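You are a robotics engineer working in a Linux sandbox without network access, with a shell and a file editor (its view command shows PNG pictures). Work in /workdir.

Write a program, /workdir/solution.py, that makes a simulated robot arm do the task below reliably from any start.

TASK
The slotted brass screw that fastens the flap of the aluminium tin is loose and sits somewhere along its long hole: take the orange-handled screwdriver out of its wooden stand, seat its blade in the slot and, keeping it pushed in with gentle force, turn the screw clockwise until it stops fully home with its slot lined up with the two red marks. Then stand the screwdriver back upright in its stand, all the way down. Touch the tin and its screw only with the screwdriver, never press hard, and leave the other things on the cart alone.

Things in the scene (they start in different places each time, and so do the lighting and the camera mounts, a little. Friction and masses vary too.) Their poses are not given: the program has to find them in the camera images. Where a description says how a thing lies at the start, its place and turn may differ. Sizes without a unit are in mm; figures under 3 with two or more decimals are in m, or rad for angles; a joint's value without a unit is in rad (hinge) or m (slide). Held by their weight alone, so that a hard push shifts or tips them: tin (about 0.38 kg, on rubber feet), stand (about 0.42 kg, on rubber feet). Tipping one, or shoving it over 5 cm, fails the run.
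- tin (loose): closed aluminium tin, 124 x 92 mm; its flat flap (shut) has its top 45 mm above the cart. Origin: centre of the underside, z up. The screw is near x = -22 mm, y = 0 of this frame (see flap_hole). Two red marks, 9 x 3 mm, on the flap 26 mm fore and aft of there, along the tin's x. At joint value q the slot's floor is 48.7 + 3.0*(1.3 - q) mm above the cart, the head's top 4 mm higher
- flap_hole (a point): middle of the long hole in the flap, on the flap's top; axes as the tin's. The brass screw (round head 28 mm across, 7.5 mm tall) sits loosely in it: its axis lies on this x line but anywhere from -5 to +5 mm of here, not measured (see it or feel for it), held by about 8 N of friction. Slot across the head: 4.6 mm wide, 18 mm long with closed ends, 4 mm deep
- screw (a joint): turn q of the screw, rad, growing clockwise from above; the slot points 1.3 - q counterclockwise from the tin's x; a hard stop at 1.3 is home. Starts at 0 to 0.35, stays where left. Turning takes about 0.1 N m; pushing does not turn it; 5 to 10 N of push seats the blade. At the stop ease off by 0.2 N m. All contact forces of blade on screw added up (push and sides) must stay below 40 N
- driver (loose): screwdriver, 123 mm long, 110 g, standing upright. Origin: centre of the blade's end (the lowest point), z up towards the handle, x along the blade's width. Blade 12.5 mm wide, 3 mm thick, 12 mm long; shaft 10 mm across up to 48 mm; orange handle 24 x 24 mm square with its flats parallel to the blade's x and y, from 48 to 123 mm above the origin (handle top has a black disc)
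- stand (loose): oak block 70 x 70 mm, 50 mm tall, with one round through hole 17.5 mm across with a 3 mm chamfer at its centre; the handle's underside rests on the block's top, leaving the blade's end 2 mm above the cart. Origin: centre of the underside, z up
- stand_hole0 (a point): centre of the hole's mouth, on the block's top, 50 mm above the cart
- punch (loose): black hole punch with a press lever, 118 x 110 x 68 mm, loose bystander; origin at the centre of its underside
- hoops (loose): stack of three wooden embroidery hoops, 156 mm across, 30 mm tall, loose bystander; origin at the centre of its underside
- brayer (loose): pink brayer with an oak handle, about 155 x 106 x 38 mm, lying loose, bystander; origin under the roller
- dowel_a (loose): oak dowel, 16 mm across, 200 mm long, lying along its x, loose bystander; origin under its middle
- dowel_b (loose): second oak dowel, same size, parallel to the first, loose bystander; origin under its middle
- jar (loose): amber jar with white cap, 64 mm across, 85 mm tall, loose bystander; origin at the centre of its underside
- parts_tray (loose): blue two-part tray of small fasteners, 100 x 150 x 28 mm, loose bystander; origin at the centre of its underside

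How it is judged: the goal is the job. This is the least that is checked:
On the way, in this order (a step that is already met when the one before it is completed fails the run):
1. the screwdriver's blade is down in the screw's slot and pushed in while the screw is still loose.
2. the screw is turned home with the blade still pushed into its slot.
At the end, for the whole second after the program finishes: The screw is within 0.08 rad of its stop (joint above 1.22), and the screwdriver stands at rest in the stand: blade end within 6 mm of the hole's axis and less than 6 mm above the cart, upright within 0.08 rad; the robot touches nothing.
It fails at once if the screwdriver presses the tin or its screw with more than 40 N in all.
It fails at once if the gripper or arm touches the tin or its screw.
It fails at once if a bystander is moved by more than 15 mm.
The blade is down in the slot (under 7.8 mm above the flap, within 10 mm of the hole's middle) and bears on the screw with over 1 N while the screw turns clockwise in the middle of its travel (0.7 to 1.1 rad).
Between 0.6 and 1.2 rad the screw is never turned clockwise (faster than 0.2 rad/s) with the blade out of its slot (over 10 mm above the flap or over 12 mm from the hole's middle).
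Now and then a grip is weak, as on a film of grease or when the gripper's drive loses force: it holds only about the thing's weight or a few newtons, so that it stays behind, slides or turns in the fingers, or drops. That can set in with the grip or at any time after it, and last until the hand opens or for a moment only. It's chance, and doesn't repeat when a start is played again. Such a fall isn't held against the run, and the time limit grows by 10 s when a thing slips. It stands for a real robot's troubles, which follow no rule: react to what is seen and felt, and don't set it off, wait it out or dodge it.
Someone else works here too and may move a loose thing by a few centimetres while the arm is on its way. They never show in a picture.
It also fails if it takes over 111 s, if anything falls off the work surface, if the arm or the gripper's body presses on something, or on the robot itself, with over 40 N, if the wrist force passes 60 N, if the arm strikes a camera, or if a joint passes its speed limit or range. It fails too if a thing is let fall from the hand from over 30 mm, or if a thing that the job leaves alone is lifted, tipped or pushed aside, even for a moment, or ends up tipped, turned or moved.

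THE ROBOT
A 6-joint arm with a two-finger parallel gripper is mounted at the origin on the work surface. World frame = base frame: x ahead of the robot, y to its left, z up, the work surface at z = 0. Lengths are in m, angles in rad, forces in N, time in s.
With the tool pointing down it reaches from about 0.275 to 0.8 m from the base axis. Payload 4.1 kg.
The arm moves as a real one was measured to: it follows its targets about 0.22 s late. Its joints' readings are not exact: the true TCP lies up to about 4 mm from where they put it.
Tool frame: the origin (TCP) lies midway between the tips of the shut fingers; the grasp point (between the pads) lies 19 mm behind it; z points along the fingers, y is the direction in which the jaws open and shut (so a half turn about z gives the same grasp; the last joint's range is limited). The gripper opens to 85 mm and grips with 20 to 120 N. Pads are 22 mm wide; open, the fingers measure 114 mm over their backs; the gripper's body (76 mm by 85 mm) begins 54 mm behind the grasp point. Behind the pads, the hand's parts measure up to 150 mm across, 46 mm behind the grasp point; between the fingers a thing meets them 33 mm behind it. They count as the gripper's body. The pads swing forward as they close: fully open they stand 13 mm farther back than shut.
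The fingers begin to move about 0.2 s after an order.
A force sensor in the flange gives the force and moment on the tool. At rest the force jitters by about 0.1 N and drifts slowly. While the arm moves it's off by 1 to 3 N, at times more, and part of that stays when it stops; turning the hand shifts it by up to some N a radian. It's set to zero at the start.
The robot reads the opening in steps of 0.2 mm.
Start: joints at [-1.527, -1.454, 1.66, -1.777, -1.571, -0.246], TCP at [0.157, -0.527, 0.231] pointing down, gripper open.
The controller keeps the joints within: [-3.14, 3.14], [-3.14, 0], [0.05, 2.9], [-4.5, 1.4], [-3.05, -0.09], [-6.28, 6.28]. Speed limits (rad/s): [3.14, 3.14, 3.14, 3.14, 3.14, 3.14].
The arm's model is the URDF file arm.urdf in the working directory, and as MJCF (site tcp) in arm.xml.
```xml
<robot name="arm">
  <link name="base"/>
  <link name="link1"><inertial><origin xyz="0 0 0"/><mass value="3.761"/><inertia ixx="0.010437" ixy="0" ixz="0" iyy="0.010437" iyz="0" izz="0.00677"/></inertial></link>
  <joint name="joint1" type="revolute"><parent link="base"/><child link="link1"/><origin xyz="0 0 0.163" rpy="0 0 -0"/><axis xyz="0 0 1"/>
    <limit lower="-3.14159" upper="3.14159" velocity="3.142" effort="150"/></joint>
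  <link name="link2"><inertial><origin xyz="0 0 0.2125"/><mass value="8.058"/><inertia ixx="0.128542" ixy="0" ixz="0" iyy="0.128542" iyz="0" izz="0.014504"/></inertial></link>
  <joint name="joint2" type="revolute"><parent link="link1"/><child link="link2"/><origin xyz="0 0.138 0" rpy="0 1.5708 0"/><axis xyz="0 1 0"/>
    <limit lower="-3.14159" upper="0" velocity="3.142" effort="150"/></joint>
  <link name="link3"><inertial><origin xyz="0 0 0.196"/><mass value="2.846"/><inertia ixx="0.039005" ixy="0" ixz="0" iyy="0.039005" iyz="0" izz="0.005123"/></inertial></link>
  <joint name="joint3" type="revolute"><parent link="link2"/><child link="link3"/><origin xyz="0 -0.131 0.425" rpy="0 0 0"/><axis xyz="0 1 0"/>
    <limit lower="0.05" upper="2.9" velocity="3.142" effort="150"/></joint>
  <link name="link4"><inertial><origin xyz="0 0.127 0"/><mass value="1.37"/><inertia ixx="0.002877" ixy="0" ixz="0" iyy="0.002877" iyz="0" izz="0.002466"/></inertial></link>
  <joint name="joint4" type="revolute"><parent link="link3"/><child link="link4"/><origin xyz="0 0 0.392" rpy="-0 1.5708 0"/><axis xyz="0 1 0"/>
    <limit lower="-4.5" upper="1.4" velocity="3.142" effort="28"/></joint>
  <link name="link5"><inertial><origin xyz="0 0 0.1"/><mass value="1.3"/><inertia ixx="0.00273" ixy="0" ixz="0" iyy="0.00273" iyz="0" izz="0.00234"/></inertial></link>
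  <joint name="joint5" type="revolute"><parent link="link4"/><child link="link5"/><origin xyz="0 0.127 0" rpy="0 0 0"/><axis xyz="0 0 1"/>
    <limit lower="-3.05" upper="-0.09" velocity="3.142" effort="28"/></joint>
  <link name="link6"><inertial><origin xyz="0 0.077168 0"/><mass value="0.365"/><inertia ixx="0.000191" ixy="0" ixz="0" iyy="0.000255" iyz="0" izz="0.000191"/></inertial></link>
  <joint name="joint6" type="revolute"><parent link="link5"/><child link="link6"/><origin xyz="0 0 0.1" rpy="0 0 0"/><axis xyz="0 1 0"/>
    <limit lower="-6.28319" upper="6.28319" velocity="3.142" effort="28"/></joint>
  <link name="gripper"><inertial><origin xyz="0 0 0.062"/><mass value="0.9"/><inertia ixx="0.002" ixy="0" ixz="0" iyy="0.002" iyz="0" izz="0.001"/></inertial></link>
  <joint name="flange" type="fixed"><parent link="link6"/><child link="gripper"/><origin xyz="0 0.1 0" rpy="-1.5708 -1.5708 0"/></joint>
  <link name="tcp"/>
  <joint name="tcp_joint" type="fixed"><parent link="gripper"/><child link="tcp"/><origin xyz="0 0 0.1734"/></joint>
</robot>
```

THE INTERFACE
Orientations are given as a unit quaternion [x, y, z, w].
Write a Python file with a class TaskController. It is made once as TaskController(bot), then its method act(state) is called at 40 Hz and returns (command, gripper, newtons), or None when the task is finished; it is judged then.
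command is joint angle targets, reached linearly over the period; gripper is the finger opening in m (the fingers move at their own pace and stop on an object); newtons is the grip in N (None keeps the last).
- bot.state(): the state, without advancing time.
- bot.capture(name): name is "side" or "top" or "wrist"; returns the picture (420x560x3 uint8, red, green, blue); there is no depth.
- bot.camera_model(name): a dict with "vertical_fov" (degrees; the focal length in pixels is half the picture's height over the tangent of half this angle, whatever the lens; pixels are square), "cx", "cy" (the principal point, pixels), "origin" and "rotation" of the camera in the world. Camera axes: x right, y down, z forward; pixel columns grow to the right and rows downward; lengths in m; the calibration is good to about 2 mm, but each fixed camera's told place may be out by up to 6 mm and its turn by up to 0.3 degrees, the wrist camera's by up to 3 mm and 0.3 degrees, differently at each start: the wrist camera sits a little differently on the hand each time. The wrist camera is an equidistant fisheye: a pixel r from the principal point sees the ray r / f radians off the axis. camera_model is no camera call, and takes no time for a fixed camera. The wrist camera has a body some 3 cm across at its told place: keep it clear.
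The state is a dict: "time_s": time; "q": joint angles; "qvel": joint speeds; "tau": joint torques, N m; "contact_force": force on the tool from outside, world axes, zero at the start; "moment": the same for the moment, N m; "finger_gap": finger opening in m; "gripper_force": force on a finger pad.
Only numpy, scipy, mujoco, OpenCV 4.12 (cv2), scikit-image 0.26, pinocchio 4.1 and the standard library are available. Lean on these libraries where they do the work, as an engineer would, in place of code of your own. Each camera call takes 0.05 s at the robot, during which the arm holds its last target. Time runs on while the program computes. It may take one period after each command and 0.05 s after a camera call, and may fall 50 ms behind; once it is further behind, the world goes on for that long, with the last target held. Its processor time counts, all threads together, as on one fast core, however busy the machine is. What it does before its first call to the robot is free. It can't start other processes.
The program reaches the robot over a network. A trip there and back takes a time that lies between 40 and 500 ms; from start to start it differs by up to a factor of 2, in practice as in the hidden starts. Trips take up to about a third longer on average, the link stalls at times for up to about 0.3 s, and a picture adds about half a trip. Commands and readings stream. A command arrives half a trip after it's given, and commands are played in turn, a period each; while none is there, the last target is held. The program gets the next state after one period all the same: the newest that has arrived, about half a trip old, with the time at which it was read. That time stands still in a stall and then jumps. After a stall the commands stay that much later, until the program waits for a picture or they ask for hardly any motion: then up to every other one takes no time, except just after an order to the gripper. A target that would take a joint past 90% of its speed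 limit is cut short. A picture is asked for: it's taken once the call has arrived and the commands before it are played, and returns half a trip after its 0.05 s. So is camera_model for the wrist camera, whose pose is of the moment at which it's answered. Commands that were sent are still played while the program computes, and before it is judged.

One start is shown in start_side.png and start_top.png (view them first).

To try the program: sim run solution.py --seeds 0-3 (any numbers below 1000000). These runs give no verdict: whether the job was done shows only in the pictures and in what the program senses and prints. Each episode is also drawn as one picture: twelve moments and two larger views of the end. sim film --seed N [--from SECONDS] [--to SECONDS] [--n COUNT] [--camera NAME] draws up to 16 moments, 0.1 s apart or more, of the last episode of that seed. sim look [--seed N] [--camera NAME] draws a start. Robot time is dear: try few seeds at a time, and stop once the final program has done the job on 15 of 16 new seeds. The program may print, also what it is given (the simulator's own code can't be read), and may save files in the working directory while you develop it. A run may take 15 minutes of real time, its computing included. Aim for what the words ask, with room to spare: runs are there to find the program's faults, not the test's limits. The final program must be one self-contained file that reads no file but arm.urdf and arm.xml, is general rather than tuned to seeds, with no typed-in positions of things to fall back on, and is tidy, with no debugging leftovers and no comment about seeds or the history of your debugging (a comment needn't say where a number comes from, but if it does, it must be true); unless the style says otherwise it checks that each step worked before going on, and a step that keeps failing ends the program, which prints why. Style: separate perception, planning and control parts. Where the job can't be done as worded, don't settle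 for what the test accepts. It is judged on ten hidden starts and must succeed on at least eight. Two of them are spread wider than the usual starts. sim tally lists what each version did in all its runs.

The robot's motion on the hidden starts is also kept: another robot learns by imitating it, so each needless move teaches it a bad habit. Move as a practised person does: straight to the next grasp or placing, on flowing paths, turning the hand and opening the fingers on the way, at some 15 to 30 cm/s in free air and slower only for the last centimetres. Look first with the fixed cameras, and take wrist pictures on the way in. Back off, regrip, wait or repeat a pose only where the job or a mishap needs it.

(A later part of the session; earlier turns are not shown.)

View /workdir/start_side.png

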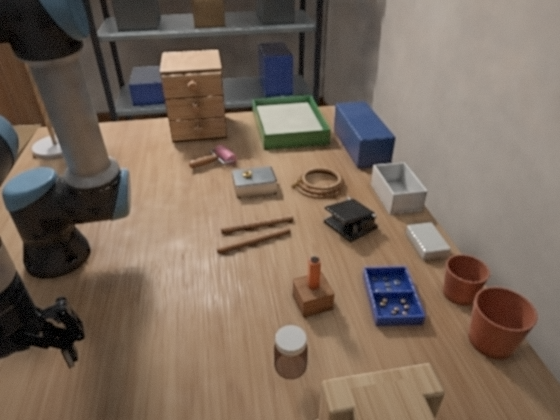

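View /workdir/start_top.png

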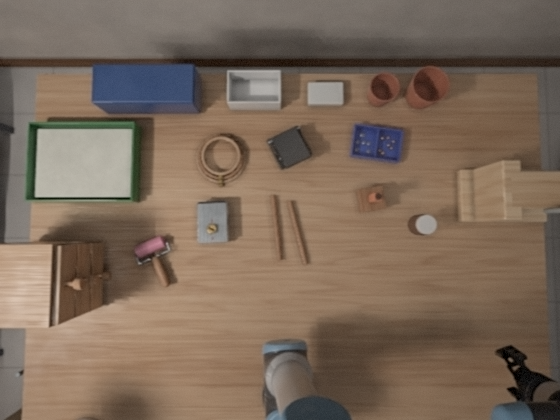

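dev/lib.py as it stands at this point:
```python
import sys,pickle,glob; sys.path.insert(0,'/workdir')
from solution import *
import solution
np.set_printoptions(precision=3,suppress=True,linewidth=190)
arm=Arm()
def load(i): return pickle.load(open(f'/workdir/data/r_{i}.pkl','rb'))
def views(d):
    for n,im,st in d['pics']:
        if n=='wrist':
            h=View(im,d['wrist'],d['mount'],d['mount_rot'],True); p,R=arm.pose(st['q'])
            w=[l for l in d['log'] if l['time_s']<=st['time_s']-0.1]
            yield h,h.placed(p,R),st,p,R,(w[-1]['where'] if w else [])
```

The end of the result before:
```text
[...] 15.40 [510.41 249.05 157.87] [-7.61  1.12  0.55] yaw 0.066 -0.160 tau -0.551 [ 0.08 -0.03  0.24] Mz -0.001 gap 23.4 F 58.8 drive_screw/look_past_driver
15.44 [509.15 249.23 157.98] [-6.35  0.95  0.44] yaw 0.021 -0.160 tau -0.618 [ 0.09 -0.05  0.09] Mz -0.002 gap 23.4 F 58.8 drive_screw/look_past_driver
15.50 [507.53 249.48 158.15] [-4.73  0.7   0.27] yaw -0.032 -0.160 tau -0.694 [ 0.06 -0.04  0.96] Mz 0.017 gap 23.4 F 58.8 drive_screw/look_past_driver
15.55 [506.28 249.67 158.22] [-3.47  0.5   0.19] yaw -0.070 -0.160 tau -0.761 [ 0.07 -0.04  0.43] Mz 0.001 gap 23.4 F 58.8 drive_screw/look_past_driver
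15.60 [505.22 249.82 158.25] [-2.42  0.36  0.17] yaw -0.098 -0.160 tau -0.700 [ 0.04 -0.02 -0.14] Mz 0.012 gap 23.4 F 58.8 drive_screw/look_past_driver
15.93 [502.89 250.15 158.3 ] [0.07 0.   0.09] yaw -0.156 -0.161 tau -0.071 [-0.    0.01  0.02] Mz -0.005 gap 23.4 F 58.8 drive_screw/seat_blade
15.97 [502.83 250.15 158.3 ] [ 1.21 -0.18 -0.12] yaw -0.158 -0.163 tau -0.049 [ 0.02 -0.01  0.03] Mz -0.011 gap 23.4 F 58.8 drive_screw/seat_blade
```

View /workdir/data/m2.png

```bash
cd /workdir/dev && cat t9.py; cat > t20.py <<'E'
from lib import *
d=load('af84'); L=d['log']
for h,v,st,p,R,w in views(d):
    prev=[l for l in L if l['time_s']<st['time_s']-0.05]
    if not prev: continue
    l=prev[-1]; pc,Rc=arm.pose(l['cmd']); p0,R0=arm.pose(l['q'])
    print('%.2f'%st['time_s'],w[1:3],'lag before',(pc-p0)*1e3,'%.3f'%(yaw_of(Rc)-yaw_of(R0)),'after',(pc-p)*1e3,'dt %.3f'%(st['time_s']-l['time_s']))
    if 'look_past_driver' in w and 'drive_screw' in w:
        for nm,(pp,RR) in dict(before=(p0,R0),after=(p,R)).items():
            s=measure_screw(h.placed(pp,RR),np.array([.53,.245,.056]),0.0)
            if s: print('   ',nm,s.centre*1e3,s.slot_yaw,np.array(s.marks)*1e3)
E
python3 t20.py | grep -v -E '^(head|screw)'
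```

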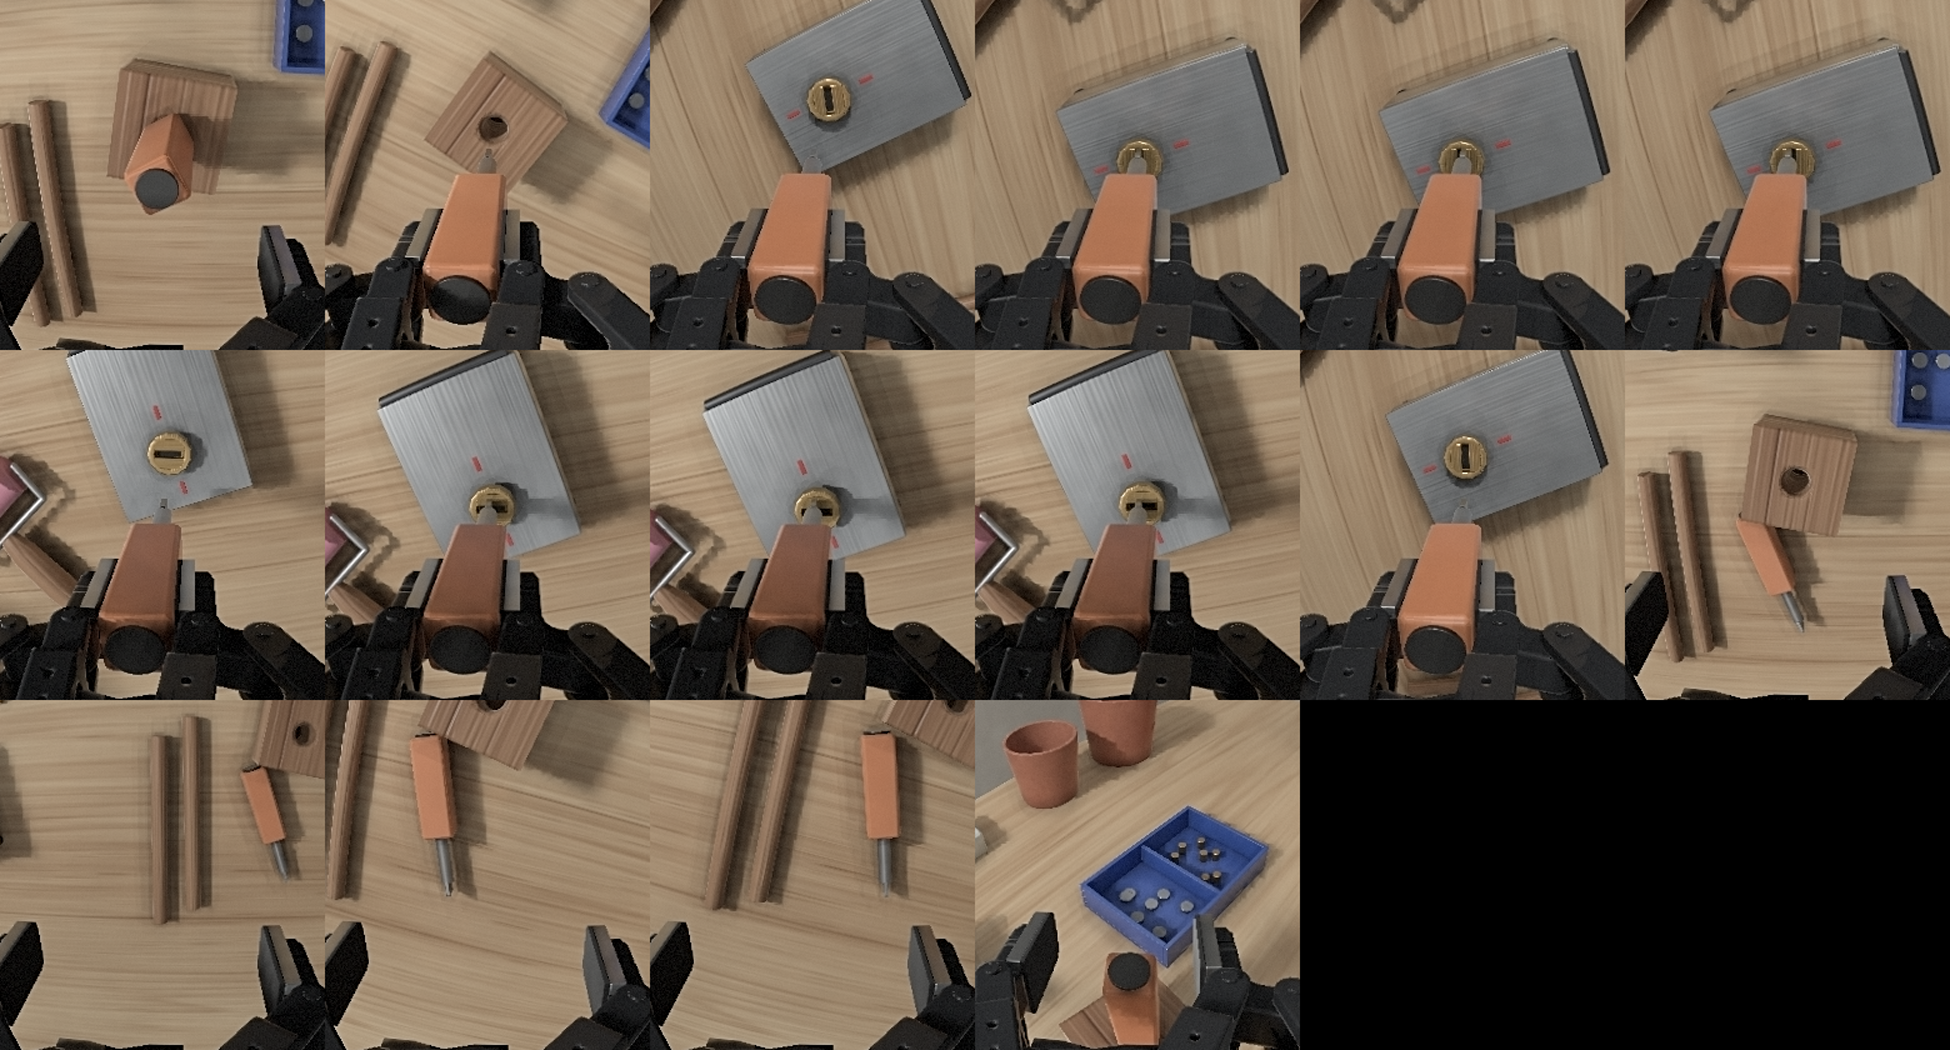

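```text
from lib import *
import io,contextlib,os
np.set_printoptions(precision=2)
def q(f,*a):
    with contextlib.redirect_stdout(io.StringIO()): return f(*a)
out=[]
for f in sorted(glob.glob('../data/r_*'),key=os.path.getmtime):
    i=f[-8:-4]; d=load(i); L=d['log']
    k=[j for j,l in enumerate(L) if 'turn_until_stop' in l['where']]
    if not k or i in('ced5','8fed','8f88'): continue
    l=L[k[0]]; pc0,R0=arm.pose(l['q']); y0=yaw_of(R0)
    h,w,st,p,R,_=[v for v in views(d) if v[2]['time_s']<l['time_s'] and v[3][2]>0.15][-1]
    hold=q(measure_hold,h,Hold(np.array([0,0,.08]))); s=q(measure_screw,w,at_height(pc0,.056),0.08-hold.tip[2])
    flat=abs(np.sin(s.slot_yaw-y0))>.7; E=[]
    for j in k[:330]:
        m=L[j]; pc,Rc=arm.pose(m['q']); t=-nearest(yaw_of(Rc)-y0,0,2*np.pi)
        wr=np.r_[m['contact_force'],m['moment']]-m['zero']; F=np.array([-wr[4]/.353,wr[3]/.353,0]); ax=Rc[:,0 if flat else 1]
        E.append([t,(pc+Rc@hold.tip-s.centre)@ax*1e3,F@ax])
    E=np.array(E); print(i,'flat' if flat else 'edge',*['%5.2f(%4.1f)'%tuple(E[np.abs(E[:,0]-t)<.05,1:].mean(0)) for t in (0,.15,.25,.35,.5,.7,.9,1.1)])
    if not flat:
        big=cv2.resize(w.image[190:240,225:285],None,fx=7,fy=7,interpolation=cv2.INTER_CUBIC)
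        B=np.array([[.0055,-.0015,-.009],[.0055,-.0015,0],[.0055,.0015,0],[.0055,.0015,-.009]])@rot_y(hold.pitch).T+hold.tip
        for a,b in (h.project(np.vstack([held_outline(np.r_[hold.tip,hold.pitch],h.origin),np.stack([B[:-1],B[1:]],1)]))-[225,190]+.5)*7-.5: cv2.line(big,tuple(np.round(a*16).astype(int)),tuple(np.round(b*16).astype(int)),(0,255,0),1,16,4)
        out.append(big)
cv2.imwrite('../data/m2.png',np.vstack([np.hstack(out[:4]),np.hstack(out[4:8])])[...,::-1])
0.34 ['take_driver', 'see_standing_driver'] lag before [ 0.009  0.009 -0.001] 0.000 after [0.003 0.006 0.003] dt 0.267
4.12 ['take_driver', 'move'] lag before [ 3.501  3.325 -1.062] 0.011 after [ 0.326  0.291 -0.081] dt 0.275
6.84 ['drive_screw', 'look_past_driver'] lag before [-6.016 -2.6   30.728] -0.000 after [-1.409 -0.528  4.563] dt 0.267
9.18 ['drive_screw', 'seat_blade'] lag before [-1.178  4.095 -1.204] 0.008 after [-0.038  0.41  -0.01 ] dt 0.267
11.27 ['drive_screw', 'seat_blade'] lag before [-0.028 -0.009  0.103] -0.000 after [0.073 0.23  0.92 ] dt 0.283
12.57 ['drive_screw', 'seat_blade'] lag before [ 0.005 -0.022  0.061] -0.000 after [-0.07  -0.051  0.283] dt 0.292
13.84 ['drive_screw', 'look_past_driver'] lag before [-0.046 -0.007  0.051] -0.000 after [-0.116 -0.046  0.306] dt 0.267
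15.90 ['drive_screw', 'seat_blade'] lag before [-1.97   0.295  0.158] -0.051 after [-0.116  0.037  0.111] dt 0.275
17.78 ['drive_screw', 'seat_blade'] lag before [-0.007  0.008  0.058] -0.000 after [-0.118 -0.019  0.283] dt 0.267
19.04 ['drive_screw', 'seat_blade'] lag before [0.017 0.    0.049] -0.000 after [-0.093 -0.016  0.265] dt 0.283
20.29 ['drive_screw', 'look_past_driver'] lag before [-0.063  0.019  0.046] -0.000 after [-0.132 -0.003  0.225] dt 0.275
    before [529.363 240.315  55.595] 1.133884742742526 [[503.041 240.009  45.   ]
 [555.23  248.91   45.   ]]
    after [529.552 240.335  55.594] 1.133642326903368 [[503.266 240.018  45.   ]
 [555.399 248.915  45.   ]]
22.33 ['drive_screw', 'seat_blade'] lag before [-0.196 -2.086  0.163] 0.051 after [ 0.042 -0.193  0.117] dt 0.267
33.02 ['find_driver', 'see_fallen_driver'] lag before [ 2.922 -3.748 -0.673] -0.006 after [ 0.311 -0.384 -0.04 ] dt 0.258
34.63 ['find_driver', 'see_fallen_driver'] lag before [-2.083  3.165  2.236] -0.000 after [-0.217  0.291  0.193] dt 0.267
36.40 ['find_driver', 'see_fallen_driver'] lag before [-0.423 -2.086 -1.474] 0.007 after [-0.037 -0.158 -0.117] dt 0.283
37.87 ['find_driver', 'pick_up'] lag before [-1.32   4.28  -0.097] -0.000 after [-0.11   0.345 -0.011] dt 0.283
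58.26 [] lag before [-0.18   0.004  4.296] -0.000 after [-0.022  0.003  0.431] dt 0.258
```

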